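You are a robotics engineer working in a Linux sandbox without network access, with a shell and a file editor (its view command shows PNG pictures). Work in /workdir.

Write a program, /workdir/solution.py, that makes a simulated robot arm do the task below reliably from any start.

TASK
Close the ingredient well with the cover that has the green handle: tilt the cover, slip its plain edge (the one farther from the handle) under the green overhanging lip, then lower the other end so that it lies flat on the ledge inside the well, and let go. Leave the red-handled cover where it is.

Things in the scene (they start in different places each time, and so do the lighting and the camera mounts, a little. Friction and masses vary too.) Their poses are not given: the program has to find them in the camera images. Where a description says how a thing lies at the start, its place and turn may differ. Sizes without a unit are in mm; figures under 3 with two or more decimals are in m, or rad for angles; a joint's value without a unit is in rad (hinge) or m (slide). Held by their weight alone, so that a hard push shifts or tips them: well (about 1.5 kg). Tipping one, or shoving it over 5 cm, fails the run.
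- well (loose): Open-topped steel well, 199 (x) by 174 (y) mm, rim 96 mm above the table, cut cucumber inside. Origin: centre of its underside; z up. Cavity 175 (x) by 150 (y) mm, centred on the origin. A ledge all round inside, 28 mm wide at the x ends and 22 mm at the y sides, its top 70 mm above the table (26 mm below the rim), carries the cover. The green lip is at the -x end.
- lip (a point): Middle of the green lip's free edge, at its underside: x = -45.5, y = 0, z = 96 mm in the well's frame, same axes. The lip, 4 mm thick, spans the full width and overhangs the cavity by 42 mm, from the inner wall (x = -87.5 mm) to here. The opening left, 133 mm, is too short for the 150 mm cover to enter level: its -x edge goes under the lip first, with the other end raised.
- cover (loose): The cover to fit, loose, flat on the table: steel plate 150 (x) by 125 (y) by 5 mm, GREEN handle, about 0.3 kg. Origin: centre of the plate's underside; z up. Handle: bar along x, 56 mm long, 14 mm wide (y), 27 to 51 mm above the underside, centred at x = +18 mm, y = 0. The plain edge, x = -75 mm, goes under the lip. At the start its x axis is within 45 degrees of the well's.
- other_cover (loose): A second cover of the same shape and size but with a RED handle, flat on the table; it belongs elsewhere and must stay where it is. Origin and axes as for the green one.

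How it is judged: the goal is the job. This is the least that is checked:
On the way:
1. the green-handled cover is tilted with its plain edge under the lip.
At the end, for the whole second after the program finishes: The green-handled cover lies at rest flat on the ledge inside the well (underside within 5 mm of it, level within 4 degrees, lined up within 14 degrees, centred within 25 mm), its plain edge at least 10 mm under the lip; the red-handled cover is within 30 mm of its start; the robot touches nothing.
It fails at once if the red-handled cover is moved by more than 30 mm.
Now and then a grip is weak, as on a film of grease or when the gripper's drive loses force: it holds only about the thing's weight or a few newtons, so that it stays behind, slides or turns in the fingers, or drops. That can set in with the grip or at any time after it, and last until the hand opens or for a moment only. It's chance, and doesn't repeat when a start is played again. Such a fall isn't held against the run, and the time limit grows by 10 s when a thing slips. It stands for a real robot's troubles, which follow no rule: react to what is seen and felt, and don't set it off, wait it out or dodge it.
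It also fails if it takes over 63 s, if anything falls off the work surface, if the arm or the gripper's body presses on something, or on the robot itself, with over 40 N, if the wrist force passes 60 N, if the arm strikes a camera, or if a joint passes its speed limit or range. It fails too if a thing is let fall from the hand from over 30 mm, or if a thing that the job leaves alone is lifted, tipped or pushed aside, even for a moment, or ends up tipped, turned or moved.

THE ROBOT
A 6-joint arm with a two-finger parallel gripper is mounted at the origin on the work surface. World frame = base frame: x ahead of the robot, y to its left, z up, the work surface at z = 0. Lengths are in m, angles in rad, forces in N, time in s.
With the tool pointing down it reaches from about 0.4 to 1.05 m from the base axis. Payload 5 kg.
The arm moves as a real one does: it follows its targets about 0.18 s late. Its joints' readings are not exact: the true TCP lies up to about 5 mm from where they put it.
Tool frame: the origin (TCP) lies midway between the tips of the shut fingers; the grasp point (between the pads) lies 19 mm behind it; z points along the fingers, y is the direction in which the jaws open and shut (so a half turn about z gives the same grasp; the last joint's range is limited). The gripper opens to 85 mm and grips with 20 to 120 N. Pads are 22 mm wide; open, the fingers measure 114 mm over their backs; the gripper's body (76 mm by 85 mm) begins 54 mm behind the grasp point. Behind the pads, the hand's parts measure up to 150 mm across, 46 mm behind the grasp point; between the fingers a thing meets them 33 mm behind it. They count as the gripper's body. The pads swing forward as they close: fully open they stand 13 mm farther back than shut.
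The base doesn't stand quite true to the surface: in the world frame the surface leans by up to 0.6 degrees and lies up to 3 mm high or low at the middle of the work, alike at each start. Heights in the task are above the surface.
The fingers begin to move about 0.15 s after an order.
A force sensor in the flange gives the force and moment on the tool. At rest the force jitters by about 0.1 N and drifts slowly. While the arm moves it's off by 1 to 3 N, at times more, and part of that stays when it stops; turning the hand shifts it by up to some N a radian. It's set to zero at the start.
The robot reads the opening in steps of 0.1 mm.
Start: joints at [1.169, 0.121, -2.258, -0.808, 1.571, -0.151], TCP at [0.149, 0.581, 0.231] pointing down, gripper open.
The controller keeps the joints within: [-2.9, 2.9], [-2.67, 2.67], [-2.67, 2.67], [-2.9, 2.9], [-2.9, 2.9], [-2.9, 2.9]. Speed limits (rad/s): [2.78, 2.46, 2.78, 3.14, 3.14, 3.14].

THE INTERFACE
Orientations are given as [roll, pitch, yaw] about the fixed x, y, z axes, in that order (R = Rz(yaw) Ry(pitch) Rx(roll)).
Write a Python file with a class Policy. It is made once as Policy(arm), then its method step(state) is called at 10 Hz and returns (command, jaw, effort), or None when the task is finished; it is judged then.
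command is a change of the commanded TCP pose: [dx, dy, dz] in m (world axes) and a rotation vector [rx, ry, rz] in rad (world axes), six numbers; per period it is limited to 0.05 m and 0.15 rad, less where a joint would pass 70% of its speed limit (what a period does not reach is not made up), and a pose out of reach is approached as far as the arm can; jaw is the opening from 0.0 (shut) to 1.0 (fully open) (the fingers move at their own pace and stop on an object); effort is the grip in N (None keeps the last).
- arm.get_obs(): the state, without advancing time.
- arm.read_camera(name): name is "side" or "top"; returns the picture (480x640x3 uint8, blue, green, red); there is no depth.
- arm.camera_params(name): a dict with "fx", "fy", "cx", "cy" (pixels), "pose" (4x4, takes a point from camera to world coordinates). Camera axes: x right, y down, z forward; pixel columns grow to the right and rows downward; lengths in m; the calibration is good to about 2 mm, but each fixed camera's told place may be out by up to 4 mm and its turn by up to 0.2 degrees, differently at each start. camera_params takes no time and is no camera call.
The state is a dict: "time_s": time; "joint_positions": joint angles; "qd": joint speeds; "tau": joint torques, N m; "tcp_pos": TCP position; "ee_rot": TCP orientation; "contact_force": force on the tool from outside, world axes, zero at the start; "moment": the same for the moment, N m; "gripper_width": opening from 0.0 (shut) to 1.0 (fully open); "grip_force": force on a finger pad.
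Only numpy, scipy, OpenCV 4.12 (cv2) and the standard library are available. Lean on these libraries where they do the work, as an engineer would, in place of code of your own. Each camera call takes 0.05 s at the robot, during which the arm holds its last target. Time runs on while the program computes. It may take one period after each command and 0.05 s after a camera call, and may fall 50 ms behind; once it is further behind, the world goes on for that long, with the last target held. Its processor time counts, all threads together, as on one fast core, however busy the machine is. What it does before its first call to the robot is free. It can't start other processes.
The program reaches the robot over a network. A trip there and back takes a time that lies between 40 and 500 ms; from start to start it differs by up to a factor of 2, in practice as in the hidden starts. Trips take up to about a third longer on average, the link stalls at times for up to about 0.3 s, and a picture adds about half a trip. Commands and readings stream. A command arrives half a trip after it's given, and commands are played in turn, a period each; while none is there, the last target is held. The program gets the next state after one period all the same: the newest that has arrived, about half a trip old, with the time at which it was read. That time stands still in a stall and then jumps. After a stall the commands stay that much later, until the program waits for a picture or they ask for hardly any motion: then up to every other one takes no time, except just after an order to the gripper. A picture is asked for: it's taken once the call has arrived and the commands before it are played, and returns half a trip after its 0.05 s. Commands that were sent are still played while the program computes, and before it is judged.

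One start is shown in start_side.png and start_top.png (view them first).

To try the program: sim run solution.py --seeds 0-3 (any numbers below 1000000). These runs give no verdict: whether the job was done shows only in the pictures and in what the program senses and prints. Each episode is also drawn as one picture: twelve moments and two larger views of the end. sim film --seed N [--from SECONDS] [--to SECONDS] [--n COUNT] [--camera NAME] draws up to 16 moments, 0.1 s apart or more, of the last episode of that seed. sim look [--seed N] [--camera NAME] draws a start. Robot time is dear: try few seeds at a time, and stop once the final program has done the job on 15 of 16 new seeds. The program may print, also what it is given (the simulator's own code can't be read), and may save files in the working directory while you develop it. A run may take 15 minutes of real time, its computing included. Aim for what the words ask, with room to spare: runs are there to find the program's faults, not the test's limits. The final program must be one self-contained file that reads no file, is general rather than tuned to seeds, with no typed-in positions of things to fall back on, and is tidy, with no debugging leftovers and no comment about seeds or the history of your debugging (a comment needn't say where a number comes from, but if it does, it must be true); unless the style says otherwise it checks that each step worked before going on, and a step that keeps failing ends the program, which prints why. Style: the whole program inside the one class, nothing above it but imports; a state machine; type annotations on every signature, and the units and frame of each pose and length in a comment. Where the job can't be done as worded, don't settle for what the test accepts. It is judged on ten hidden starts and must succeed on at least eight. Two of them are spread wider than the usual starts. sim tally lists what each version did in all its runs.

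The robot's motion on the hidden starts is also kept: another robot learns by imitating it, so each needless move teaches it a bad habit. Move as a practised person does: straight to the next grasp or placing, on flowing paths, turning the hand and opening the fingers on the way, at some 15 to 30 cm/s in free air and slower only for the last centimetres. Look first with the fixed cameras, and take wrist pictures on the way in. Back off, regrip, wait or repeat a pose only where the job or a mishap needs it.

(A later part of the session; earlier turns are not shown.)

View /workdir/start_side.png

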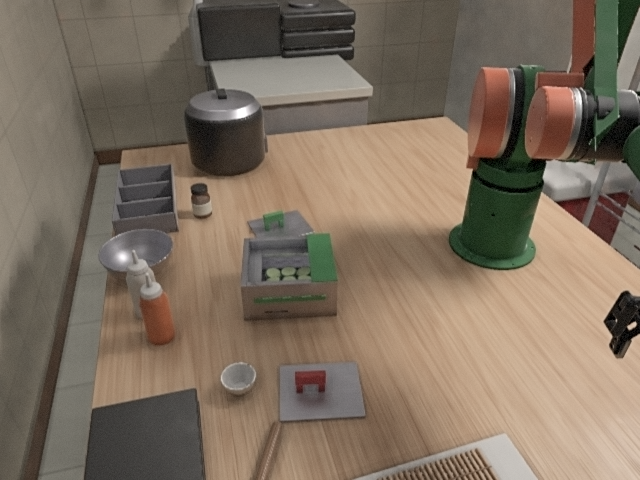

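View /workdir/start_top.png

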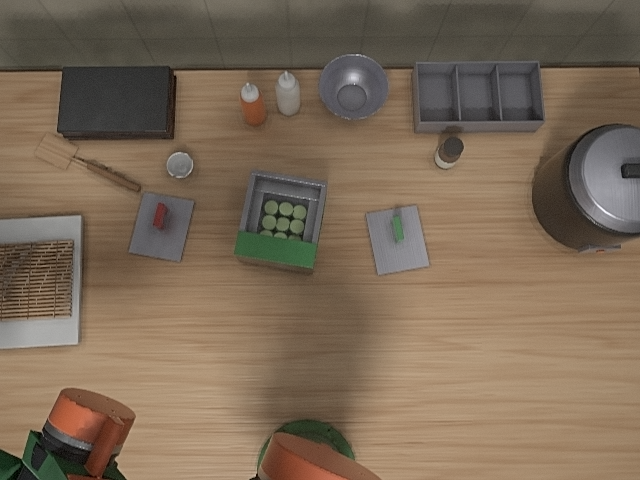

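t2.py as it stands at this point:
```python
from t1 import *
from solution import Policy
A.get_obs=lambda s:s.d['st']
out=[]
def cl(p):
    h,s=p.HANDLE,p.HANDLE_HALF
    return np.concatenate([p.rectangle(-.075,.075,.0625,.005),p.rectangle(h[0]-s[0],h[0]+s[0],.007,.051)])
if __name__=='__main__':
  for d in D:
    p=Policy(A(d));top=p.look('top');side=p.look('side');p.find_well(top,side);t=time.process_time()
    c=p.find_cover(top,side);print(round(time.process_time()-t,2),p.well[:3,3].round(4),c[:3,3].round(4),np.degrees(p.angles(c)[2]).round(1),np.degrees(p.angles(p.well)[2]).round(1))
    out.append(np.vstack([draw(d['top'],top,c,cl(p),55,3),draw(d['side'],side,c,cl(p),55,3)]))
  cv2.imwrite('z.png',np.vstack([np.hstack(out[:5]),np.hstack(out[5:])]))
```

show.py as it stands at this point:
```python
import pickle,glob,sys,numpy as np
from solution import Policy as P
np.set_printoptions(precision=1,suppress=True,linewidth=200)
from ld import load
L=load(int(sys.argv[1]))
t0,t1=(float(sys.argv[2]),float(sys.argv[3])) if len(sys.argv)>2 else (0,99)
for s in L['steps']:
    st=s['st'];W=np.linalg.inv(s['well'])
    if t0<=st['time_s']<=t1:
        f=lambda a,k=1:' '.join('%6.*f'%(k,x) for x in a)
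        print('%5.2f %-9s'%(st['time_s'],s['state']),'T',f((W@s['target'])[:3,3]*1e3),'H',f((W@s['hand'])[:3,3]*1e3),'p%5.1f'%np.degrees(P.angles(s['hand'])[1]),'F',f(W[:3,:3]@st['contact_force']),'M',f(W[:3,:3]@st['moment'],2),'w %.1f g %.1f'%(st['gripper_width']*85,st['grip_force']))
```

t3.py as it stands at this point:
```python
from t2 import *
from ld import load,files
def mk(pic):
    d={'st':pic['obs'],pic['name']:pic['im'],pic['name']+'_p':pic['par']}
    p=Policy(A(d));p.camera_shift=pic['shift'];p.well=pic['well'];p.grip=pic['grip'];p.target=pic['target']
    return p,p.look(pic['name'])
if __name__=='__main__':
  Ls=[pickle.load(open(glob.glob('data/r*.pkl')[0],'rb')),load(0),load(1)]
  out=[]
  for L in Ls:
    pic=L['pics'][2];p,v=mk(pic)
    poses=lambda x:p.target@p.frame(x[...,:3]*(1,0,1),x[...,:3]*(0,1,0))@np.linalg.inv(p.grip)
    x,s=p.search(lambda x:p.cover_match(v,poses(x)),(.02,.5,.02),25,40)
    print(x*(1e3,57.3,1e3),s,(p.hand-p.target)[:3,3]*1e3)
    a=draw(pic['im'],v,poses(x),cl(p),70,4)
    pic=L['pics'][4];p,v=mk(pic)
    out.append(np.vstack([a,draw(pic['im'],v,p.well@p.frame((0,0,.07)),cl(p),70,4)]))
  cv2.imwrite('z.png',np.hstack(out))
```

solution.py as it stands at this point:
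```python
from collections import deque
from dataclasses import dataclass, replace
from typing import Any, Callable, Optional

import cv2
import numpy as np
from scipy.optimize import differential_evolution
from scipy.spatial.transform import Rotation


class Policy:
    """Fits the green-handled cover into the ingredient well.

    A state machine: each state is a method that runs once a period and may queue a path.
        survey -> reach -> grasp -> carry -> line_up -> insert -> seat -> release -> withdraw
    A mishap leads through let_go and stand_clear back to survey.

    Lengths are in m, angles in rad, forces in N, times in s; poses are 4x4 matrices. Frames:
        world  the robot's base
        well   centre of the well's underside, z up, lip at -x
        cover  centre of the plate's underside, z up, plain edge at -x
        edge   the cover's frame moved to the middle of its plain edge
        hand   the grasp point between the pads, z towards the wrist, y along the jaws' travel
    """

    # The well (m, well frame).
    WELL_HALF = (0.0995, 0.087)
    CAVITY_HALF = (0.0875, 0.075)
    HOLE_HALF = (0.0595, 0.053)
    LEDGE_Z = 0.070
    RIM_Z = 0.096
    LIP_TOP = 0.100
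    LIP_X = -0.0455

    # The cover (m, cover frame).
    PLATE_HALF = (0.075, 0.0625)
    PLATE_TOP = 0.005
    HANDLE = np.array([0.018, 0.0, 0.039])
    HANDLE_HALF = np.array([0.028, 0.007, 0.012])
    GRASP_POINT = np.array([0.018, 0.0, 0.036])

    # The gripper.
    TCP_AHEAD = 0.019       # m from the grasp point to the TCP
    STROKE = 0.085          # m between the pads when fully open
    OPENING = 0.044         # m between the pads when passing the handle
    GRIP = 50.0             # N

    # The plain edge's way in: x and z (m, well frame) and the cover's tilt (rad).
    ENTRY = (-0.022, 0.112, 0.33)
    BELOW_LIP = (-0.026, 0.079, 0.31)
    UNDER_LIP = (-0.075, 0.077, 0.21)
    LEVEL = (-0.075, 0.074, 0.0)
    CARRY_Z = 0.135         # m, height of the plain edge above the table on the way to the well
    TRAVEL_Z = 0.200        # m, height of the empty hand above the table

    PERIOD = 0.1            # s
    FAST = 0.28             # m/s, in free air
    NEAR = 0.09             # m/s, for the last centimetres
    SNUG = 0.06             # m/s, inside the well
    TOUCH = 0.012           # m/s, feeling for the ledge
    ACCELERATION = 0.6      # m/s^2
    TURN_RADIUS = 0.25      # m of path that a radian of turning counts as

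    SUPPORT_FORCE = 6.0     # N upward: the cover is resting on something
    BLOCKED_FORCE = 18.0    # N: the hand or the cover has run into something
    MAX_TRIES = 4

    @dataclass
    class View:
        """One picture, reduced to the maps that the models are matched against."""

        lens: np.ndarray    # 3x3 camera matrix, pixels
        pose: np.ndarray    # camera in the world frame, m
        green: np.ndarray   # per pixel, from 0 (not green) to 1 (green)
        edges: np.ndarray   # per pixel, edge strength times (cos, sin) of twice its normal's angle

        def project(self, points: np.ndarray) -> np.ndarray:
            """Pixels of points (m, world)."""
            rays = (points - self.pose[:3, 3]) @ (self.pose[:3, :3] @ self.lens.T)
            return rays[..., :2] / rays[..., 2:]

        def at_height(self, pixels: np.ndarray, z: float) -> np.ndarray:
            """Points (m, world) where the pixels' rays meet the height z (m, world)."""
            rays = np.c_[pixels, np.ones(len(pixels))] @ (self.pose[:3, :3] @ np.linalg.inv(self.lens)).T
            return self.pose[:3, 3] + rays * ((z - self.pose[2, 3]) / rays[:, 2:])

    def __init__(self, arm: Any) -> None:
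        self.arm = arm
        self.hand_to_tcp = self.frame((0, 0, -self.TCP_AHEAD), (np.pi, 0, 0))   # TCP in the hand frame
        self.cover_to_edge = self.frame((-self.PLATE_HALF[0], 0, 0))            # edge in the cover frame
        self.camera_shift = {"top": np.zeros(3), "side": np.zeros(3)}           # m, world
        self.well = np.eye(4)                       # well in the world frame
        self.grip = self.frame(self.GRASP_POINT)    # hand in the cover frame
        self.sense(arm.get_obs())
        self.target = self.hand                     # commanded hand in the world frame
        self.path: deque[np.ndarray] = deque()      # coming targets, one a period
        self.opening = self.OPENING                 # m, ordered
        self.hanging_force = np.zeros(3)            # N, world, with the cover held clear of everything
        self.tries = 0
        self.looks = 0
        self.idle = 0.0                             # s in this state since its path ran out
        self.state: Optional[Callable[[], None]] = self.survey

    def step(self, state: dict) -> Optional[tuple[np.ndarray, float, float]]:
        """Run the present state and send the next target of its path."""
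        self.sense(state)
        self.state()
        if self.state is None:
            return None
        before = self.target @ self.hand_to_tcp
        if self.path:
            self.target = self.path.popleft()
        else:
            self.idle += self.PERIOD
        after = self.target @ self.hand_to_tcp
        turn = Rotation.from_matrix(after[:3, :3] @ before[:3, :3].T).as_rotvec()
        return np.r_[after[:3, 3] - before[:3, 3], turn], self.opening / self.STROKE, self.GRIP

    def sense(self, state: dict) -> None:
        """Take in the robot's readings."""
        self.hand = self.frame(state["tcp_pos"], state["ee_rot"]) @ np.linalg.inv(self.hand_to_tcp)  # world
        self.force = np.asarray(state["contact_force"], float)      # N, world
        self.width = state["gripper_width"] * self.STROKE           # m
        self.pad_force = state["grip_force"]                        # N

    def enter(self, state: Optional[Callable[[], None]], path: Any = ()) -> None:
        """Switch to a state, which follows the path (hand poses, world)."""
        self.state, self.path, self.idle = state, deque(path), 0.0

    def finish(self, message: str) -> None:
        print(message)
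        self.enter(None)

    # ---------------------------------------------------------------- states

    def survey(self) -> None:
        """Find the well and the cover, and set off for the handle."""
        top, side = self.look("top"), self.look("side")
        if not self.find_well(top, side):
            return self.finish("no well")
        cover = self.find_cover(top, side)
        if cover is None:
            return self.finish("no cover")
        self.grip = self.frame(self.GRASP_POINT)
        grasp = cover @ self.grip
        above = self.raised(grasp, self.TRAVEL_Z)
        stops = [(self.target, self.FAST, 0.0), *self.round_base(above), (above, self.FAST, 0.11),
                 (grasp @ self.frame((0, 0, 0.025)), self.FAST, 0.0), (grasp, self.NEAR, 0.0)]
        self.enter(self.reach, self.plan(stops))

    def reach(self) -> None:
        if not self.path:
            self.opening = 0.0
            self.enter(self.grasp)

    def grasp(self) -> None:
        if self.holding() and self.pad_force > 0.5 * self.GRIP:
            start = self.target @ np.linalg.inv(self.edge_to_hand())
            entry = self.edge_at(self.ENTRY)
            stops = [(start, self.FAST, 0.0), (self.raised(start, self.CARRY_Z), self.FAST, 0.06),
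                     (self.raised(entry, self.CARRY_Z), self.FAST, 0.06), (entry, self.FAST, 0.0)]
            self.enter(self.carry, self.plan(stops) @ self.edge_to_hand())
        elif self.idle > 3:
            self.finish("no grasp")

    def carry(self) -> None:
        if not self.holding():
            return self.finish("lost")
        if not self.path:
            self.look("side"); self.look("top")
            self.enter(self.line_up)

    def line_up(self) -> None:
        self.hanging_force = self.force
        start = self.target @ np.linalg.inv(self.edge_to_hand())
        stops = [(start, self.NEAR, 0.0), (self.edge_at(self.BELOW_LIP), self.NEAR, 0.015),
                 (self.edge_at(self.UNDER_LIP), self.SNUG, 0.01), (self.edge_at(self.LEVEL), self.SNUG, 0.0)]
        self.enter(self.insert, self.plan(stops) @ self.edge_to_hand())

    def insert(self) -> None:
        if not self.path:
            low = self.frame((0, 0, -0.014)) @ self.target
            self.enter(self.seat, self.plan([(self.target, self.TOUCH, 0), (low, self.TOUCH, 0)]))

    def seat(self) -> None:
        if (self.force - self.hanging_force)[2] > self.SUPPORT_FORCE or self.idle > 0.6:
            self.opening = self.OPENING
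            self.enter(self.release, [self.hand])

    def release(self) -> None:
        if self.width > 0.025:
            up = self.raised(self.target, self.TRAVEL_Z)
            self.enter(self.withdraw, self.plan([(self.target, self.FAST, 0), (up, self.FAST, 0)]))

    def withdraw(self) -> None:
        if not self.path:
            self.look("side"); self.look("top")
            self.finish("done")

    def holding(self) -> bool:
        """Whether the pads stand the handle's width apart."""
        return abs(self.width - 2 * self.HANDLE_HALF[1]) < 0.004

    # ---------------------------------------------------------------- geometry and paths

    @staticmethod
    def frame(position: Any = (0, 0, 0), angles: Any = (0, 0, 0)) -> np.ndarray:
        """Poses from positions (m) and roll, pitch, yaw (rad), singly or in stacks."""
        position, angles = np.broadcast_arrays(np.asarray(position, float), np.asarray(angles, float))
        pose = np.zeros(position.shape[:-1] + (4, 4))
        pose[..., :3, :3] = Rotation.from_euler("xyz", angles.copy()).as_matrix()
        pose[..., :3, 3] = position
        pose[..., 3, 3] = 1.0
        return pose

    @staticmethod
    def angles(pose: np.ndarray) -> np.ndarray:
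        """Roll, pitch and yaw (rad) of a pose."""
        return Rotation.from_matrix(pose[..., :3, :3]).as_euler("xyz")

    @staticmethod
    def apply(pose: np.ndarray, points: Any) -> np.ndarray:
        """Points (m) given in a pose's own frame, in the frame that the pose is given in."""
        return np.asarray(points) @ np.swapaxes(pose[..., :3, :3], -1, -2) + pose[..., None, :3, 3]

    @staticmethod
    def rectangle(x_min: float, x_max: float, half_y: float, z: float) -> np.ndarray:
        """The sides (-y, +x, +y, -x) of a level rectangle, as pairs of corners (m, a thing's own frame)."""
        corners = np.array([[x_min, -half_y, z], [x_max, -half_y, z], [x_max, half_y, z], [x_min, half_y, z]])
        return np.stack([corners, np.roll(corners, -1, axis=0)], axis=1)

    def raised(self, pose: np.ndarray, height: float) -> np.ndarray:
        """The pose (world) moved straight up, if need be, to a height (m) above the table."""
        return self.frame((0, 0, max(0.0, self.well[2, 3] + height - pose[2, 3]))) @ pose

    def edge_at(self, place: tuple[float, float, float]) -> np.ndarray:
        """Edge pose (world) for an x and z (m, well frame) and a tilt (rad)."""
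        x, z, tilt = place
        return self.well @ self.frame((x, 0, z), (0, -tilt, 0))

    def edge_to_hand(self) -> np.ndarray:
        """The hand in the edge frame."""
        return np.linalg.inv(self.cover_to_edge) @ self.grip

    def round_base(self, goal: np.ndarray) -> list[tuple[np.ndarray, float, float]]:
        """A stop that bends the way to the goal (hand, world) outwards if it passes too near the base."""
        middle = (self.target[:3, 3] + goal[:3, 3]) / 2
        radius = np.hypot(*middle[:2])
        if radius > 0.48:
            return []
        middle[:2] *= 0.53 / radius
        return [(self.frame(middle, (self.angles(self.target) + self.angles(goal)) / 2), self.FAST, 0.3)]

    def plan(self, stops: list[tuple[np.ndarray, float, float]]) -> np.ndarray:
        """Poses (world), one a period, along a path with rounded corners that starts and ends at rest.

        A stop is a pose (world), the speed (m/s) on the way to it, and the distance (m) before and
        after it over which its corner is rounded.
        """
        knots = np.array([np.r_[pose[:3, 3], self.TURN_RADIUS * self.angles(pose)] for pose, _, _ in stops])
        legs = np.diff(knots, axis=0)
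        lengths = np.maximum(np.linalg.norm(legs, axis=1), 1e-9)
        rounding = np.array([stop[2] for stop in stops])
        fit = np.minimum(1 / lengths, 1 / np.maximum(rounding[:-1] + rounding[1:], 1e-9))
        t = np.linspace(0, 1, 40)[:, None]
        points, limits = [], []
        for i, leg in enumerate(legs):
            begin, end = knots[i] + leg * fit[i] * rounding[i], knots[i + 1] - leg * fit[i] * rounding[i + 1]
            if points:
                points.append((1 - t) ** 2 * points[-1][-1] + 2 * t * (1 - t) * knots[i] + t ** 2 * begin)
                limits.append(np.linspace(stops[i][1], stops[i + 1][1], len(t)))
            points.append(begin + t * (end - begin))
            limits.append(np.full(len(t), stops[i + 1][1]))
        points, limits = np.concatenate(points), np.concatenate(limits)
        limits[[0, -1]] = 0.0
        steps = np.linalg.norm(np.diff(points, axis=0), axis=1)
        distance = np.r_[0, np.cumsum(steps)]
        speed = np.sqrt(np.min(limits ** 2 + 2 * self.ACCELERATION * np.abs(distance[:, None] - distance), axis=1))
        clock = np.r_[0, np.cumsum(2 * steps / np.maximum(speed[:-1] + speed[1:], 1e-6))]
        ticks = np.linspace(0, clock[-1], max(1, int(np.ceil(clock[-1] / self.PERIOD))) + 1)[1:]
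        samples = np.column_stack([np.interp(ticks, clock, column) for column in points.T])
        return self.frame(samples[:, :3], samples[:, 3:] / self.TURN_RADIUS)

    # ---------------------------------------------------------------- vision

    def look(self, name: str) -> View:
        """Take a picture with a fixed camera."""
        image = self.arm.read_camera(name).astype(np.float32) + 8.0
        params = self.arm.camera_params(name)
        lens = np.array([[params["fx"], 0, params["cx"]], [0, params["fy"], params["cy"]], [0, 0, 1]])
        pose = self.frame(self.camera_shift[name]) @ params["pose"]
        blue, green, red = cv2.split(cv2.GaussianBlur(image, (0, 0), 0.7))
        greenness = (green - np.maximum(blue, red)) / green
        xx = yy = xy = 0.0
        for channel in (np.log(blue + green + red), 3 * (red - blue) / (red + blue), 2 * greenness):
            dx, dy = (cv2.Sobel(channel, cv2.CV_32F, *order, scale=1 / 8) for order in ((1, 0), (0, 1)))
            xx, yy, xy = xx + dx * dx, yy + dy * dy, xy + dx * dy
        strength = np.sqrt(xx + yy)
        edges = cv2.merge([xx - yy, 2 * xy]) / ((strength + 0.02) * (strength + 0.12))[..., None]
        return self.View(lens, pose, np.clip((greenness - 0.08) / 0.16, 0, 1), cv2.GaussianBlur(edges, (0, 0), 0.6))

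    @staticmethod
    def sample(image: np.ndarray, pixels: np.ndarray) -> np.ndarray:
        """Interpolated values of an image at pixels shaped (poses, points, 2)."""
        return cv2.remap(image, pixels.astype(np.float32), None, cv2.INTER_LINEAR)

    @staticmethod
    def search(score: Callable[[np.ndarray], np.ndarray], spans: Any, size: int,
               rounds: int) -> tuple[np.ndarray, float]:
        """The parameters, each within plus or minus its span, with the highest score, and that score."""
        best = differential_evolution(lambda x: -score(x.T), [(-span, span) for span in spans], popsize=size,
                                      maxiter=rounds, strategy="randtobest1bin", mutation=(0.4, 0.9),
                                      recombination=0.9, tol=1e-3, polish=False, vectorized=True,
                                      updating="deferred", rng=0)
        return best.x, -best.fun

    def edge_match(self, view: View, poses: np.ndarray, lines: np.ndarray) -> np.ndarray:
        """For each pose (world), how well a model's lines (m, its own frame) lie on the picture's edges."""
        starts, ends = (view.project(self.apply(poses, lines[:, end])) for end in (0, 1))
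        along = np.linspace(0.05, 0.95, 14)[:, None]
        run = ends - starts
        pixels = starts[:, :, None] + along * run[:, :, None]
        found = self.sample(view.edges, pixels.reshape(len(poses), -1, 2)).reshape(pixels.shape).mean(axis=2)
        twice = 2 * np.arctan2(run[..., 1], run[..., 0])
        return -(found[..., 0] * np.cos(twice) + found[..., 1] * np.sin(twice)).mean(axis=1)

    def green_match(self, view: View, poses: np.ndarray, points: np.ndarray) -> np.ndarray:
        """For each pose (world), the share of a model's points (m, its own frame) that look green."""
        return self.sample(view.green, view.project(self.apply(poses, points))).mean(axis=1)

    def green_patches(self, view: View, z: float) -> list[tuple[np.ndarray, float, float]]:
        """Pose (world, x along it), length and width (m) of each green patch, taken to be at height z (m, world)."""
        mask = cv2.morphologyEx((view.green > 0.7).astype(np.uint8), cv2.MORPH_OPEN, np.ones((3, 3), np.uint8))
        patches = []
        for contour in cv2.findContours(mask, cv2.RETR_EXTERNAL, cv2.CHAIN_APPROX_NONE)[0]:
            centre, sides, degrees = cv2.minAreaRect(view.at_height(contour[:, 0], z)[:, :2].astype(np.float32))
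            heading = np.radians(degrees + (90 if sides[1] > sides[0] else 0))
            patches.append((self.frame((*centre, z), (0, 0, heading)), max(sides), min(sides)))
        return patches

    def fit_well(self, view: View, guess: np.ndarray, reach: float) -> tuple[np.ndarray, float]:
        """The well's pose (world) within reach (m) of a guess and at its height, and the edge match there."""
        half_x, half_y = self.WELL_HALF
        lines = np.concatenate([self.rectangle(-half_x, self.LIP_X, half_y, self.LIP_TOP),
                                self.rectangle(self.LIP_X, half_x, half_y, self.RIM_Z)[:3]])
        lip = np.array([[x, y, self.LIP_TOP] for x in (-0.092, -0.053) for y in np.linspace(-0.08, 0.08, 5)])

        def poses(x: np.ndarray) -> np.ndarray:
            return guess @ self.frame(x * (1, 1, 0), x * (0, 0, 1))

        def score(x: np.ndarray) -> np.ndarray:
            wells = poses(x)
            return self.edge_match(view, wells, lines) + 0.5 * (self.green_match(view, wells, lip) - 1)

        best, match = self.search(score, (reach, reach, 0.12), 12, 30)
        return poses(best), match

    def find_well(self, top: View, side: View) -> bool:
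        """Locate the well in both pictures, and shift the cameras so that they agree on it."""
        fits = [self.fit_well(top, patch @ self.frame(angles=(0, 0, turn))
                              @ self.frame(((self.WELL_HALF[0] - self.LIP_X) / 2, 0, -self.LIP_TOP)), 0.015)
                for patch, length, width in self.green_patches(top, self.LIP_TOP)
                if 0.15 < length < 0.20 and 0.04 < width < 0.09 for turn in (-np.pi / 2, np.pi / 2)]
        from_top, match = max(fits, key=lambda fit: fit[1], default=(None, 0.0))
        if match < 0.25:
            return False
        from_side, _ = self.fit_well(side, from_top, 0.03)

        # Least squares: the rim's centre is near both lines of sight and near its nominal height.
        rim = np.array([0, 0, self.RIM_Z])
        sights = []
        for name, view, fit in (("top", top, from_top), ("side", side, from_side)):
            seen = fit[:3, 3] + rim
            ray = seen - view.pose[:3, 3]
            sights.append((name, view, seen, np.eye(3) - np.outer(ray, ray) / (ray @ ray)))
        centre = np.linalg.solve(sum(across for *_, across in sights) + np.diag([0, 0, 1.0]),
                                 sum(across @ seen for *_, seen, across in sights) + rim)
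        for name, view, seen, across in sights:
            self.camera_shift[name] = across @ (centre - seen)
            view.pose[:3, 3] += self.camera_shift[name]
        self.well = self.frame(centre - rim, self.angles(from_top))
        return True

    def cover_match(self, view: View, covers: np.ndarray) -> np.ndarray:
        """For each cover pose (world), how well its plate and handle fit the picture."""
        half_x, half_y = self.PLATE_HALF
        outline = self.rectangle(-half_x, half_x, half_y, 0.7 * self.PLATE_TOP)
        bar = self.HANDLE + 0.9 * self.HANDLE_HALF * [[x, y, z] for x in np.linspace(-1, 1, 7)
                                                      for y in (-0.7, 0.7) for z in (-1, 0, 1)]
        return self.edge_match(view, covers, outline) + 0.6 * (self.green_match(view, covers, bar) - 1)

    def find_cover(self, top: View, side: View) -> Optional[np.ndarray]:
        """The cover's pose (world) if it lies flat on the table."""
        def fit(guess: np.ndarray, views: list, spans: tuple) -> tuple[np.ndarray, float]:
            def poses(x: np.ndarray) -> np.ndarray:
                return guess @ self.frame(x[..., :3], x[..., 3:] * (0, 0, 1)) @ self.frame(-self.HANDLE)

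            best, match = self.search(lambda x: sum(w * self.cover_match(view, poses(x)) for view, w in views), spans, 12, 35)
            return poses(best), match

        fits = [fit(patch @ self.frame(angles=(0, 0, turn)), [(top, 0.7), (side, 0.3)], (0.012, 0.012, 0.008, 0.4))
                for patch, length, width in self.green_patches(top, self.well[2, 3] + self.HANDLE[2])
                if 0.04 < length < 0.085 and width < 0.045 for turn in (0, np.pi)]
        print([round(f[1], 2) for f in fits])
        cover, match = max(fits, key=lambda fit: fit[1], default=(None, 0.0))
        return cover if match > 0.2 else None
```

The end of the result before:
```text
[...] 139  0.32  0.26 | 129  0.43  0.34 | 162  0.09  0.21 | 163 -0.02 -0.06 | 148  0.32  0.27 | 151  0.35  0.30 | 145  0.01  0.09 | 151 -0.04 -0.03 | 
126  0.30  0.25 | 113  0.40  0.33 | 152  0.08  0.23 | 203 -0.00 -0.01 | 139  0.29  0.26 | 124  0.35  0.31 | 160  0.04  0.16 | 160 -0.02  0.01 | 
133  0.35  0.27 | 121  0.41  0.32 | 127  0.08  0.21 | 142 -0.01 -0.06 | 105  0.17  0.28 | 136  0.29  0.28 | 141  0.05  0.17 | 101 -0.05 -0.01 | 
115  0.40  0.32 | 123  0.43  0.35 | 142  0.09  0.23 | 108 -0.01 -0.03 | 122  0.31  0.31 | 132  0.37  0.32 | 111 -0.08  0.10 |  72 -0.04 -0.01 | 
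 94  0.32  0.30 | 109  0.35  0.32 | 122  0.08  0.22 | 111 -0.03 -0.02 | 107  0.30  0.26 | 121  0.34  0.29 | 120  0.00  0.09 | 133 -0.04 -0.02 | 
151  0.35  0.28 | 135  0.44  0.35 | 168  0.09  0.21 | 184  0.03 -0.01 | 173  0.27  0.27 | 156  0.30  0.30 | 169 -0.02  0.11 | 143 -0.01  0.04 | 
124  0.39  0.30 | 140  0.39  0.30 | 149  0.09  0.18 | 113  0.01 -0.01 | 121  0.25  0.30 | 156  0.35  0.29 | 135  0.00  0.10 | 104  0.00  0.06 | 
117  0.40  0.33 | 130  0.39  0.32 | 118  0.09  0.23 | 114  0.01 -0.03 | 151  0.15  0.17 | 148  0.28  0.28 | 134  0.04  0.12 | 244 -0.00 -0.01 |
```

```bash
cd /workdir; python3 - <<'E'
s=open('solution.py').read()
def between(a,b,new):
    global s
    i=s.index(a); j=s.index(b,i) if b else len(s)
    s=s[:i]+new+s[j:]
def rep(a,b):
    global s
    assert a in s,a
    s=s.replace(a,b)
rep('''        survey -> reach -> grasp -> carry -> line_up -> insert -> seat -> release -> withdraw
    A mishap leads through let_go and stand_clear back to survey.
''','''        survey -> reach -> grasp -> carry -> insert -> lower -> seat -> release -> withdraw
    A blocked insertion goes back to carry. A lost cover goes to release and withdraw, which looks
    for it and leads to reach again, by way of survey if the side camera alone can't place it.
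''')
between("    GRASP_POINT =","    @dataclass",'''    GRASP_POINT = np.array([0.014, 0.0, 0.036])

    # The gripper.
    TCP_AHEAD = 0.019       # m from the grasp point to the TCP
    STROKE = 0.085          # m between the pads when fully open
    OPENING = 0.044         # m between the pads when passing the handle
    FIRM_GRIP = 45.0        # N, for carrying
    LIGHT_GRIP = 20.0       # N, in the well: the cover can then pivot between the pads

    # The plain edge's way in: its x and z (m, well frame) and the cover's tilt (rad).
    ENTRY = (-0.022, 0.116, 0.33)
    BELOW_LIP = (-0.026, 0.080, 0.31)
    UNDER_LIP = (-0.075, 0.078, 0.22)
    ON_LEDGE = (-0.075, 0.064, 0.22)    # aimed below the ledge, so that the edge is sure to touch
    CARRY_Z = 0.138         # m, height of the plain edge above the table on the way to the well
    TRAVEL_Z = 0.200        # m, height of the empty hand above the table

    PERIOD = 0.1            # s
    FAST = 0.28             # m/s, in free air
    NEAR = 0.09             # m/s, for the last centimetres
    SNUG = 0.06             # m/s, under the lip
    GENTLE = 0.025          # m/s, setting the edge down
    CREEP = 0.004           # m/s, for the stiff contact of the whole plate
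    MAX_LEAD = 0.0035       # m that the target may creep ahead of the hand; bounds the contact force
    ACCELERATION = 0.6      # m/s^2
    TURN_RADIUS = 0.25      # m of path that a radian of turning counts as

    # Changes of force (N) from that of the freely hanging cover or empty hand.
    EDGE_FORCE = 3.0        # upward: the plain edge has touched
    FLAT_FORCE = 12.0       # upward: more than the pivoting cover can pass on, so it lies flat
    DRAG_FORCE = 8.0        # sideways: the cover is pushing the well
    BUMP_FORCE = 20.0       # any direction: something is in the way

    MAX_GRASPS = 5
    MAX_LINE_UPS = 4        # for each grasp
    MAX_SURVEYS = 3         # in a row without finding the things

''')
rep("        green: np.ndarray   # per pixel, from 0 (not green) to 1 (green)","        green: np.ndarray   # per pixel, the share by which green exceeds red and blue")
between("        self.well = np.eye(4)","    def step",'''        self.well: Optional[np.ndarray] = None      # well in the world frame
        self.cover = np.eye(4)                      # cover in the world frame, where it was last seen lying
        self.grip = self.frame(self.GRASP_POINT)    # hand in the cover frame
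        self.sense(arm.get_obs())
        self.home = self.hand                       # hand in the world frame, out of both cameras' way
        self.target = self.hand                     # commanded hand in the world frame
        self.path: deque[np.ndarray] = deque()      # the coming targets, one a period
        self.opening = self.OPENING                 # m, as ordered
        self.effort = self.FIRM_GRIP                # N, as ordered
        self.free_force = self.force                # N, world, when last known to touch nothing
        self.edge_touch: Optional[float] = None     # m, well frame: the edge's z when it was felt to touch
        self.set_down = False                       # whether the cover was let go at the ledge's height
        self.grasps = self.line_ups = self.surveys = 0
        self.idle = 0                               # periods in this state since its path ran out
        self.state: Optional[Callable[[], None]] = self.survey

''')
rep("self.idle += self.PERIOD","self.idle += 1")
rep("self.opening / self.STROKE, self.GRIP","self.opening / self.STROKE, self.effort")
rep("deque(path), 0.0","deque(path), 0")
between("    def finish(","    # ---------------------------------------------------------------- geometry",'''    def finish(self, message: str) -> None:
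        """End the program and say why."""
        print(message)
        self.enter(None)

    # ---------------------------------------------------------------- states

    def survey(self) -> None:
        """With the arm out of the way, find the well and the cover with both cameras."""
        if self.path:
            return
        top, side = self.look("top"), self.look("side")
        cover = self.find_cover(top, side) if self.find_well(top, side) else None
        self.surveys = self.surveys + 1 if cover is None else 0
        if self.surveys >= self.MAX_SURVEYS:
            self.finish(f"Stopped: can't find the {'well' if self.well is None else 'green-handled cover'}.")
        elif cover is not None and self.is_seated(cover):
            self.finish("Done: the cover lies on the ledge, under the lip.")
        elif cover is not None:
            self.begin_reach(cover)

    def reach(self) -> None:
        """Bring the open fingers down over the handle."""
        if np.linalg.norm(self.force - self.free_force) > self.BUMP_FORCE:
            self.target = self.hand
            self.let_go("the hand met something on its way to the handle")
        elif not self.path:
            self.opening, self.effort = 0.0, self.FIRM_GRIP
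            self.enter(self.grasp)

    def grasp(self) -> None:
        """Wait for the pads to press on the handle."""
        if self.holding() and self.pad_force > 0.5 * self.effort:
            self.free_force = self.force
            self.begin_carry()
        elif self.idle > 18:
            self.let_go("no firm grip on the handle")

    def carry(self) -> None:
        """Take the cover, tilted, to just above the opening, and see how it sits in the hand."""
        if not self.holding():
            self.let_go("the cover slipped out on the way")
        elif np.linalg.norm(self.force - self.free_force) > self.BUMP_FORCE:
            self.back_out("the cover met something on the way")
        elif self.idle >= 2:
            self.line_up()

    def insert(self) -> None:
        """Slip the plain edge under the lip and set it on the ledge."""
        push = self.force - self.free_force
        edge = self.in_well(self.hand @ np.linalg.inv(self.edge_to_hand()))
        if self.edge_touch is None and push[2] > self.EDGE_FORCE:
            self.edge_touch = edge[2, 3]
        if not self.holding():
            self.let_go("the cover slipped out in the well")
        elif np.linalg.norm(push[:2]) > self.DRAG_FORCE or abs(push[2]) > self.BUMP_FORCE:
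            self.back_out("the cover caught on the well")
        elif not self.path and (self.edge_touch is not None or self.idle >= 5):
            self.begin_lower()

    def lower(self) -> None:
        """Swing the raised end down about the plain edge, to just above the ledge."""
        if not self.holding():
            self.let_go("the cover slipped out in the well")
        elif not self.path or (self.force - self.free_force)[2] > self.FLAT_FORCE:
            self.enter(self.seat)
            self.seat()

    def seat(self) -> None:
        """Creep down until the ledge carries the whole plate."""
        height = self.in_well(self.hand)[2, 3] - self.LEDGE_Z - self.grip[2, 3]     # m above lying flat
        if (self.force - self.free_force)[2] > self.FLAT_FORCE:
            self.target = self.frame((0, 0, self.hand[2, 3] - self.target[2, 3])) @ self.hand_or_target()
            self.let_go(set_down=abs(height) < 0.008)
        elif not self.holding() or height < -0.008 or self.idle > 20:
            self.let_go("the ledge wasn't felt")
        elif self.hand[2, 3] - self.target[2, 3] < self.MAX_LEAD:
            self.path.append(self.frame((0, 0, -self.CREEP * self.PERIOD)) @ self.target)

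    def release(self) -> None:
        """Wait for the fingers to open, then draw them up off the handle."""
        if self.width > 0.6 * self.OPENING and not self.path:
            clear = self.target @ self.frame((0, 0, 0.04))
            stops = [(self.target, 0.0, 0.0), (clear, self.FAST, 0.02),
                     (self.raised(clear, self.TRAVEL_Z), self.FAST, 0.0)]
            self.enter(self.withdraw, self.plan(stops))
        elif self.idle > 30:
            self.finish("Stopped: the fingers don't open.")

    def withdraw(self) -> None:
        """Once the hand is clear, see where the cover is."""
        if self.path:
            return
        side = self.without_well(self.look("side"))
        if self.set_down and self.seen_seated(side):
            self.finish("Done: the cover lies on the ledge, under the lip.")
        elif (cover := self.left_behind(side)) is not None:
            self.begin_reach(cover)
        else:
            stops = [(self.target, 0.0, 0.0), *self.round_base(self.home), (self.home, self.FAST, 0.0)]
            self.enter(self.survey, self.plan(stops))

    # ---------------------------------------------------------------- transitions

    def begin_reach(self, cover: np.ndarray) -> None:
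        """Set off for the handle of the cover at this pose (world)."""
        self.cover, self.grip = cover, self.frame(self.GRASP_POINT)
        self.grasps, self.line_ups, self.free_force = self.grasps + 1, 0, self.force
        grasp = cover @ self.grip
        yaw_from_arm = self.angles(grasp)[2] - np.arctan2(grasp[1, 3], grasp[0, 3])
        if self.grasps > self.MAX_GRASPS:
            return self.finish(f"Stopped: the cover still isn't in place after {self.MAX_GRASPS} grasps.")
        if grasp[2, 2] < 0.5 or abs(yaw_from_arm) > 2.7 or not 0.36 < np.hypot(*grasp[:2, 3]) < 1.0:
            return self.finish("Stopped: the cover lies where the hand can't take it by the handle.")
        before = grasp @ self.frame((0, 0, 0.03))
        above = self.raised(grasp @ self.frame((0, 0, 0.08)), self.TRAVEL_Z)
        stops = [(self.target, 0.0, 0.0), *self.round_base(above), (above, self.FAST, 0.11),
                 (before, self.FAST, 0.0), (grasp, self.NEAR, 0.0)]
        self.enter(self.reach, self.plan(stops))

    def begin_carry(self) -> None:
        """Set off for the entry, first drawing the plain edge out if it is under the lip."""
        edge = self.target @ np.linalg.inv(self.edge_to_hand())
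        stops = [(edge, 0.0, 0.0)]
        x, y, z = self.in_well(edge)[:3, 3]
        roll, _, yaw = self.angles(self.in_well(edge))
        inside = abs(x) < self.CAVITY_HALF[0] and abs(y) < self.CAVITY_HALF[1] and z < self.RIM_Z - 0.004
        if inside and self.line_ups == 0 and abs(y) < 0.012 and max(abs(roll), abs(yaw)) < 0.08:
            return self.begin_insert()
        if inside:
            out = (max(x, self.ENTRY[0]), y, max(z, self.BELOW_LIP[1]))
            edge = self.well @ self.frame(out, (roll, -self.ENTRY[2], yaw))
            stops.append((edge, self.SNUG, 0.008))
        entry = self.edge_at(self.ENTRY)
        stops += [(self.raised(edge, self.CARRY_Z), self.FAST, 0.06),
                  (self.raised(entry, self.CARRY_Z), self.FAST, 0.06), (entry, self.FAST, 0.0)]
        self.enter(self.carry, self.plan(stops) @ self.edge_to_hand())

    def line_up(self) -> None:
        """Measure the grip in a picture; go in if the cover is at the entry, else take it there."""
        self.line_ups += 1
        expected = self.target @ np.linalg.inv(self.edge_to_hand())
        cover = self.find_held_cover(self.without_well(self.look("side")))
        self.sense(self.arm.get_obs())
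        if cover is not None:
            self.grip = np.linalg.inv(cover) @ self.target
            shift = np.linalg.inv(expected) @ cover @ self.cover_to_edge
            in_place = np.linalg.norm(shift[:3, 3]) < 0.015 and abs(self.angles(shift)[1]) < 0.12
            if in_place or self.line_ups >= self.MAX_LINE_UPS - 1:
                return self.begin_insert()
            print("The cover has shifted in the fingers; lining it up again.")
            stops = [(cover @ self.cover_to_edge, 0.0, 0.0), (self.edge_at(self.ENTRY), self.NEAR, 0.0)]
            self.enter(self.carry, self.plan(stops) @ self.edge_to_hand())
        elif self.line_ups >= 2:
            self.begin_insert()

    def begin_insert(self) -> None:
        """Set off down and under the lip, from the entry or from part of the way in."""
        edge = self.target @ np.linalg.inv(self.edge_to_hand())
        x, _, z = self.in_well(edge)[:3, 3]
        done = np.clip((x - self.BELOW_LIP[0]) / (self.UNDER_LIP[0] - self.BELOW_LIP[0]), 0, 1) * (z < self.RIM_Z)
        joining = (1 - done) * np.array(self.BELOW_LIP) + done * np.array(self.UNDER_LIP)
        stops = [(edge, 0.0, 0.0), (self.edge_at(joining), self.NEAR, 0.015),
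                 (self.edge_at(self.UNDER_LIP), self.SNUG, 0.006), (self.edge_at(self.ON_LEDGE), self.GENTLE, 0.0)]
        self.effort, self.free_force, self.edge_touch = self.LIGHT_GRIP, self.force, None
        self.enter(self.insert, self.plan(stops) @ self.edge_to_hand())

    def begin_lower(self) -> None:
        """Plan the swing from where the edge was felt; the cover has pivoted in the pads since then."""
        x, aimed_z, tilt = self.ON_LEDGE
        felt_z = self.LEDGE_Z + 0.005 if self.edge_touch is None else self.edge_touch
        ledge_z = np.clip(felt_z + 0.002, aimed_z, self.LEDGE_Z + 0.012)
        pivoted = min(tilt, (ledge_z - aimed_z) / self.edge_to_hand()[0, 3])
        flat = self.edge_at((x, ledge_z, 0.0)) @ self.edge_to_hand() @ self.frame(angles=(0, -pivoted, 0))
        self.enter(self.lower, self.plan([(self.target, 0.0, 0.0), (flat, 1.5 * self.GENTLE, 0.0)]))

    def back_out(self, reason: str) -> None:
        """Stop pushing and return to the entry with the cover in hand."""
        self.target, self.line_ups = self.hand, self.line_ups + 1
        if self.line_ups > self.MAX_LINE_UPS:
            return self.let_go(reason)
        print(f"Backing out: {reason}.")
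        self.begin_carry()

    def let_go(self, mishap: str = "", set_down: bool = False) -> None:
        """Open the fingers, after setting the cover down or after a mishap."""
        if mishap:
            print(f"Letting go: {mishap}.")
        self.opening, self.set_down = self.OPENING, set_down
        self.enter(self.release)

    def holding(self) -> bool:
        """Whether the pads stand the handle's width apart."""
        return abs(self.width - 2 * self.HANDLE_HALF[1]) < 0.004

    def is_seated(self, cover: np.ndarray) -> bool:
        """Whether a cover at this pose (world) lies flat on the ledge, within the cavity."""
        placed = self.in_well(cover)
        return bool(np.all(np.abs(placed[:3, 3] - (0, 0, self.LEDGE_Z)) < (0.015, 0.017, 0.006))
                    and np.all(np.abs(self.angles(placed)) < (0.11, 0.10, 0.2)))

''')
# self.target must only change through commands: remember the pose last sent
rep('''        self.sense(state)
        self.state()
        if self.state is None:
            return None
        before = self.target @ self.hand_to_tcp
''','''        before = self.target @ self.hand_to_tcp
        self.sense(state)
        self.state()
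        if self.state is None:
            return None
''')
rep("@ self.hand_or_target()","@ self.target")
rep("    def raised(",'''    def in_well(self, pose: np.ndarray) -> np.ndarray:
        """A pose (world) in the well frame."""
        return np.linalg.inv(self.well) @ pose

    def raised(''')
rep("place: tuple[float, float, float]","place: Any")
rep("return self.View(lens, pose, np.clip((greenness - 0.08) / 0.16, 0, 1), cv2","return self.View(lens, pose, greenness, cv2")
rep("return self.sample(view.green, view.project(self.apply(poses, points))).mean(axis=1)",
"greenness = self.sample(view.green, view.project(self.apply(poses, points)))\n        return np.clip((greenness - 0.04) / 0.15, 0, 1).mean(axis=1)")
rep("view.green > 0.7","view.green > 0.18")
rep('''        """Locate the well in both pictures, and shift the cameras so that they agree on it."""
''','''        """Locate the well; the first time, also shift the cameras so that they agree on it."""
        if self.well is not None:
            well, match = self.fit_well(top, self.well, 0.04)
            if match > 0.1:
                self.well = well
            return True
''')
between("    def cover_match",None,'''    def without_well(self, view: View) -> View:
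        """The view with the well's own edges and its green lip played down."""
        def draw(lines: np.ndarray) -> list[np.ndarray]:
            return list(np.round(view.project(self.apply(self.well, lines))).astype(np.int32))

        (out_x, out_y), (in_x, in_y) = self.WELL_HALF, self.CAVITY_HALF
        lip = self.rectangle(-out_x, self.LIP_X, out_y, self.LIP_TOP)
        rim = [self.rectangle(self.LIP_X, x, y, self.RIM_Z) for x, y in ((out_x, out_y), (in_x, in_y))]
        weight = cv2.polylines(np.ones_like(view.green), draw(np.concatenate([lip, *rim])), False, 0.25, 3)
        ceiling = cv2.fillPoly(np.ones_like(view.green), draw(lip[None, :, 0]), 0.1)
        return replace(view, edges=view.edges * weight[..., None],
                       green=np.minimum(view.green, cv2.erode(ceiling, np.ones((5, 5), np.uint8))))

    def cover_match(self, view: View, covers: np.ndarray, held: bool = False) -> np.ndarray:
        """For each cover pose (world), how well it fits the picture; if held, a finger hides the bar's middle."""
        half_x, half_y = self.PLATE_HALF
        (middle, _, level), (long, wide, high) = self.HANDLE, self.HANDLE_HALF
        plate = self.rectangle(-half_x, half_x, half_y, 0.7 * self.PLATE_TOP)
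        ends = np.array([[(middle + x, 0, 0.012), (middle + x, 0, level + high)] for x in (-long, long)])
        handle = np.concatenate([self.rectangle(middle - long, middle + long, wide, level + high), ends])
        green = [(middle + x, 0, z) for x in (-0.022, 0.022) for z in np.linspace(0.010, 0.048, 6)]
        if not held:
            green += [(middle + x, y, level + z) for x in np.linspace(-0.025, 0.025, 5)
                      for y in (-0.004, 0.004) for z in (-0.009, 0.010)]
        return (self.edge_match(view, covers, plate) + (0.2 if held else 0.5) * self.edge_match(view, covers, handle)
                + 0.5 * (self.green_match(view, covers, np.array(green)) - 1))

    def support_gap(self, covers: np.ndarray) -> np.ndarray:
        """For each cover pose (world), how far (m) it floats above the table and the well; negative if it cuts in."""
        sides = self.rectangle(-self.PLATE_HALF[0], *self.PLATE_HALF, 0.0)
        outline = np.linspace(sides[:, 0], sides[:, 1], 20, endpoint=False).reshape(-1, 3)
        x, y, z = np.moveaxis(self.apply(self.in_well(covers), outline), -1, 0)

        def within(half: tuple[float, float], margin: float) -> np.ndarray:
            return (np.abs(x) < half[0] + margin) & (np.abs(y) < half[1] + margin)

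        floor = np.select([~within(self.WELL_HALF, -0.002),
                           (x < self.LIP_X) & (z > self.RIM_Z - 0.003),
                           ~within(self.CAVITY_HALF, 0.002),
                           ~within(self.HOLE_HALF, 0.002)], [0.0, self.LIP_TOP, self.RIM_Z, self.LEDGE_Z], 0.0)
        return (z - floor).min(axis=1)

    def fit_cover(self, views: list[View], handle: np.ndarray, spans: tuple[float, ...], size: int = 12,
                  rounds: int = 35) -> tuple[np.ndarray, float]:
        """The resting cover's pose (world) and its match, searched about a guess of its handle's pose (world).

        The spans are the search's reach in x, y, z (m) and roll, pitch, yaw (rad), in the guess's frame.
        """
        free = np.flatnonzero(spans)

        def poses(x: np.ndarray) -> np.ndarray:
            offset = x @ np.eye(6)[free]
            return handle @ self.frame(offset[..., :3], offset[..., 3:]) @ self.frame(-self.HANDLE)

        def score(x: np.ndarray) -> np.ndarray:
            covers = poses(x)
            unsupported = np.clip((np.abs(self.support_gap(covers)) - 0.005) / 0.015, 0, 1)
            return np.mean([self.cover_match(view, covers) for view in views], axis=0) - 0.1 * unsupported

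        best, match = self.search(score, np.array(spans)[free], size, rounds)
        return poses(best), match

    def find_cover(self, top: View, side: View) -> Optional[np.ndarray]:
        """The cover's pose (world): flat on the table or, after a mishap, however it lies."""
        views = [self.without_well(top), self.without_well(side)]
        table_z = self.well[2, 3]
        fits = [self.fit_cover(views, patch @ self.frame(angles=(0, 0, turn)), (0.012, 0.012, 0.008, 0, 0, 0.4))
                for patch, length, width in self.green_patches(views[0], table_z + self.HANDLE[2])
                if 0.035 < length < 0.09 and width < 0.05 for turn in (0, np.pi)]
        cover, match = max(fits, key=lambda fit: fit[1], default=(None, -1.0))
        print("flat", np.round([f[1] for f in fits], 2))
        if self.grasps and match < 0.3:
            guesses = [patch @ self.frame(angles=(0, 0, turn))
                       for patch, length, _ in self.green_patches(views[0], table_z + self.RIM_Z)
                       if 0.02 < length < 0.09 and np.linalg.norm(self.in_well(patch)[:2, 3]) < 0.3
                       for turn in (0, np.pi)]
            guesses.append(self.well @ self.frame((-0.05, 0, 0.13)))
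            fits += [self.fit_cover(views, guess, (0.04, 0.04, 0.06, 0.9, 0.9, 0.7), 25, 70) for guess in guesses]
            print("any", np.round([f[1] for f in fits], 2))
            cover, match = max(fits, key=lambda fit: fit[1])
        return cover if match > 0.1 else None

    def left_behind(self, side: View) -> Optional[np.ndarray]:
        """The cover's pose (world) if it lies flat on the table close to where it was grasped."""
        if self.in_well(self.cover)[2, 3] > 0.01:
            return None
        cover, match = self.fit_cover([side], self.cover @ self.frame(self.HANDLE), (0.04, 0.04, 0, 0, 0, 0.35), 25, 45)
        print("behind", round(match, 2))
        return cover if match > 0.22 else None

    def seen_seated(self, side: View) -> bool:
        """Whether the side camera shows the cover in its place."""
        handle = self.well @ self.frame(self.HANDLE + (0, 0, self.LEDGE_Z))
        cover, match = self.fit_cover([side], handle, (0.03, 0.03, 0, 0, 0.25, 0.15), 15, 40)
        print("seated", round(match, 2), np.round(self.in_well(cover)[:3, 3] * 1e3, 1), np.degrees(self.angles(self.in_well(cover))).round(1))
        return match > 0.05 and self.is_seated(cover)

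    def find_held_cover(self, side: View) -> Optional[np.ndarray]:
        """The held cover's pose (world), given that it can only slide and turn in the plane of the pads."""
        def poses(x: np.ndarray) -> np.ndarray:
            return self.target @ self.frame(x * (1, 0, 1), x * (0, 1, 0)) @ self.frame(-self.GRASP_POINT)

        best, match = self.search(lambda x: self.cover_match(side, poses(x), held=True), (0.025, 0.6, 0.03), 40, 40)
        print("held", round(match, 2), np.round(best * (1e3, 57.3, 1e3), 1))
        return poses(best) if match > 0.05 else None
''')
open('solution.py','w').write(s)
E
python3 t2.py; cat > t3b.py <<'E'
from t3 import *
Ls=[pickle.load(open(glob.glob('data/r*.pkl')[0],'rb')),load(0),load(1)]
for L in Ls:
    p,v=mk(L['pics'][2]);t=time.process_time();p.find_held_cover(p.without_well(v));t1=time.process_time()
    p,v=mk(L['pics'][4]);print(p.seen_seated(p.without_well(v)),t1-t,time.process_time()-t1)
E
python3 t3b.py
```

```text
flat [-0.01  0.01 -0.24 -0.24  0.5   0.24]
0.44 [ 0.5379  0.0871 -0.0028] [ 0.4765 -0.1842 -0.0015] 11.1 -16.7
flat [0.04 0.06 0.25 0.57]
0.3 [ 0.624   0.0718 -0.0011] [ 4.702e-01 -4.321e-01 -2.000e-04] -3.9 15.6
flat [0.02 0.03 0.32 0.58]
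0.3 [ 0.5214 -0.0529 -0.0019] [ 0.3565  0.256  -0.0014] -21.2 -7.2
flat [0.71 0.39]
0.12 [ 0.5062  0.0377 -0.0021] [ 0.3781  0.3812 -0.0015] 4.1 12.0
flat [-0.08 -0.06  0.09  0.39]
0.27 [ 0.6853  0.0945 -0.0025] [ 0.6177 -0.302  -0.0019] -14.9 -14.6
flat [0.22 0.47]
0.08 [ 0.5612 -0.0951 -0.0019] [ 0.533  -0.3786 -0.0009] -15.4 3.0
flat [0.02 0.04 0.36 0.62]
0.2 [ 0.4889  0.08   -0.0017] [ 0.5168  0.3228 -0.0027] -7.6 -4.2
flat [-0.24 -0.29  0.58  0.28]
0.18 [ 0.5025 -0.0905 -0.0033] [4.011e-01 3.362e-01 3.000e-04] 21.3 10.0
flat [-0.04 -0.    0.53  0.24]
0.19 [ 0.6295 -0.043  -0.002 ] [ 4.372e-01 -3.381e-01 -1.000e-04] 14.9 -9.0
flat [-0.11 -0.1   0.25  0.55]
0.19 [ 6.419e-01 -4.500e-02 -2.000e-04] [5.046e-01 3.477e-01 1.000e-04] -5.8 9.7
held 0.23 [-4.5 -0.6  9.5]
seated 0.27 [-2.   2.1 71.2] [ 0.   3.7 -0.4]
True 0.05295526099999992 0.04724123200000019
held 0.23 [ 0.5 -0.6 16.4]
seated 0.24 [-4.5 -2.4 70. ] [-0.   0.1 -0.5]
True 0.04954009299999984 0.04647809000000014
held 0.15 [-11.9   0.6  -4.3]
seated 0.2 [-4.4 -0.3 70.8] [ 0.   2.4 -1.4]
True 0.04893844700000005 0.04179388499999992
```

```bash
cd /workdir; cat > ed.py <<'E'
s=open('solution.py').read()
def between(a,b,new):
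    global s
    i=s.index(a); j=s.index(b,i) if b else len(s)
    s=s[:i]+new+s[j:]
def rep(a,b):
    global s
    assert a in s,a
    s=s.replace(a,b)
def save(): open('solution.py','w').write(s)
E
python3 - <<'E'
from ed import *
between("        before = self.target @ self.hand_to_tcp\n","    def sense",'''        self.sense(state)
        self.state()
        if self.state is None:
            return None
        if self.path:
            self.target = self.path.popleft()
        else:
            self.idle += 1
        goal = self.target @ self.hand_to_tcp
        move = goal[:3, 3] - self.sent[:3, 3]
        turn = Rotation.from_matrix(goal[:3, :3] @ self.sent[:3, :3].T).as_rotvec()
        command = np.r_[move, turn] / max(1.0, np.linalg.norm(move) / self.MAX_MOVE, np.linalg.norm(turn) / self.MAX_TURN)
        self.sent[:3, 3] += command[:3]
        self.sent[:3, :3] = Rotation.from_rotvec(command[3:]).as_matrix() @ self.sent[:3, :3]
        return command, self.opening / self.STROKE, self.effort

''')
rep("        self.path: deque","        self.sent = self.hand @ self.hand_to_tcp    # TCP in the world frame: the sum of the commands so far\n        self.path: deque")
rep("    ACCELERATION =","    MAX_MOVE = 0.035        # m in one command\n    MAX_TURN = 0.13         # rad in one command\n    ACCELERATION =")
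between("        expected = self.target @","            if in_place",'''        side = self.look("side")
        self.sense(self.arm.get_obs())
        cover = self.find_held_cover(self.without_well(side))
        if cover is not None:
            self.grip = np.linalg.inv(cover) @ self.hand
            edge = self.target @ np.linalg.inv(self.edge_to_hand())
            shift = np.linalg.inv(self.edge_at(self.ENTRY)) @ edge
            in_place = np.linalg.norm(shift[:3, 3]) < 0.015 and abs(self.angles(shift)[1]) < 0.12
''')
rep("[(cover @ self.cover_to_edge, 0.0, 0.0), (self.edge_at(self.ENTRY)","[(edge, 0.0, 0.0), (self.edge_at(self.ENTRY)")
rep("return self.target @ self.frame(x * (1, 0, 1)","return self.hand @ self.frame(x * (1, 0, 1)")
rep("(0.11, 0.10, 0.2)","(0.12, 0.12, 0.2)")
save()
E
cat solution.py devtail.py > dev.py; sim run dev.py --seeds 10-13; python3 show.py -1 5.5 20
```

```text
seed 10: stopped at 0.26 s: the program stopped with an error, or used up its computing time (0.26 s)
  peaks (forces smoothed over 0.04 s; joint_speed as a share of its limit): {'wrist_N': 0.04, 'joint_speed': 0.0}
  printed:
    Traceback (most recent call last):
      File "/workdir/dev.py", line 667, in step
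        out=super().step(st)
      File "/workdir/dev.py", line 124, in step
        self.state()
        ~~~~~~~~~~^^
      File "/workdir/dev.py", line 161, in survey
        top, side = self.look("top"), self.look("side")
                    ~~~~~~~~~^^^^^^^
      File "/workdir/dev.py", line 440, in look
        image = self.arm.read_camera(name).astype(np.float32) + 8.0
                ~~~~~~~~~~~~~~~~~~~~^^^^^^
      File "/workdir/dev.py", line 659, in read_camera
        s.log.put('pics',dict(name=n,im=im,par=s.a.camera_params(n),obs=s.a.get_obs(),state=p.state.__name__,target=p.target.copy(),well=p.well.copy(),grip=p.grip.copy(),shift=copy.deepcopy(p.camera_shift)))
                                                                                                                                         ^^^^^^^^^^^
    AttributeError: 'NoneType' object has no attribute 'copy'
seed 11: stopped at 0.37 s: the program stopped with an error, or used up its computing time (0.37 s)
  peaks (forces smoothed over 0.04 s; joint_speed as a share of its limit): {'wrist_N': 0.04, 'joint_speed': 0.0}
  printed:
    Traceback (most recent call last):
      File "/workdir/dev.py", line 667, in step
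        out=super().step(st)
      File "/workdir/dev.py", line 124, in step
        self.state()
        ~~~~~~~~~~^^
      File "/workdir/dev.py", line 161, in survey
        top, side = self.look("top"), self.look("side")
                    ~~~~~~~~~^^^^^^^
      File "/workdir/dev.py", line 440, in look
        image = self.arm.read_camera(name).astype(np.float32) + 8.0
                ~~~~~~~~~~~~~~~~~~~~^^^^^^
      File "/workdir/dev.py", line 659, in read_camera
        s.log.put('pics',dict(name=n,im=im,par=s.a.camera_params(n),obs=s.a.get_obs(),state=p.state.__name__,target=p.target.copy(),well=p.well.copy(),grip=p.grip.copy(),shift=copy.deepcopy(p.camera_shift)))
                                                                                                                                         ^^^^^^^^^^^
    AttributeError: 'NoneType' object has no attribute 'copy'
seed 12: stopped at 0.23 s: the program stopped with an error, or used up its computing time (0.23 s)
  peaks (forces smoothed over 0.04 s; joint_speed as a share of its limit): {'wrist_N': 0.04, 'joint_speed': 0.0}
  printed:
    Traceback (most recent call last):
      File "/workdir/dev.py", line 667, in step
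        out=super().step(st)
      File "/workdir/dev.py", line 124, in step
        self.state()
        ~~~~~~~~~~^^
      File "/workdir/dev.py", line 161, in survey
        top, side = self.look("top"), self.look("side")
                    ~~~~~~~~~^^^^^^^
      File "/workdir/dev.py", line 440, in look
        image = self.arm.read_camera(name).astype(np.float32) + 8.0
                ~~~~~~~~~~~~~~~~~~~~^^^^^^
      File "/workdir/dev.py", line 659, in read_camera
        s.log.put('pics',dict(name=n,im=im,par=s.a.camera_params(n),obs=s.a.get_obs(),state=p.state.__name__,target=p.target.copy(),well=p.well.copy(),grip=p.grip.copy(),shift=copy.deepcopy(p.camera_shift)))
                                                                                                                                         ^^^^^^^^^^^
    AttributeError: 'NoneType' object has no attribute 'copy'
seed 13: stopped at 0.31 s: the program stopped with an error, or used up its computing time (0.31 s)
  peaks (forces smoothed over 0.04 s; joint_speed as a share of its limit): {'wrist_N': 0.04, 'joint_speed': 0.0}
  printed:
    Traceback (most recent call last):
      File "/workdir/dev.py", line 667, in step
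        out=super().step(st)
      File "/workdir/dev.py", line 124, in step
        self.state()
        ~~~~~~~~~~^^
      File "/workdir/dev.py", line 161, in survey
        top, side = self.look("top"), self.look("side")
                    ~~~~~~~~~^^^^^^^
      File "/workdir/dev.py", line 440, in look
        image = self.arm.read_camera(name).astype(np.float32) + 8.0
                ~~~~~~~~~~~~~~~~~~~~^^^^^^
      File "/workdir/dev.py", line 659, in read_camera
        s.log.put('pics',dict(name=n,im=im,par=s.a.camera_params(n),obs=s.a.get_obs(),state=p.state.__name__,target=p.target.copy(),well=p.well.copy(),grip=p.grip.copy(),shift=copy.deepcopy(p.camera_shift)))
                                                                                                                                         ^^^^^^^^^^^
    AttributeError: 'NoneType' object has no attribute 'copy'
4 run
```

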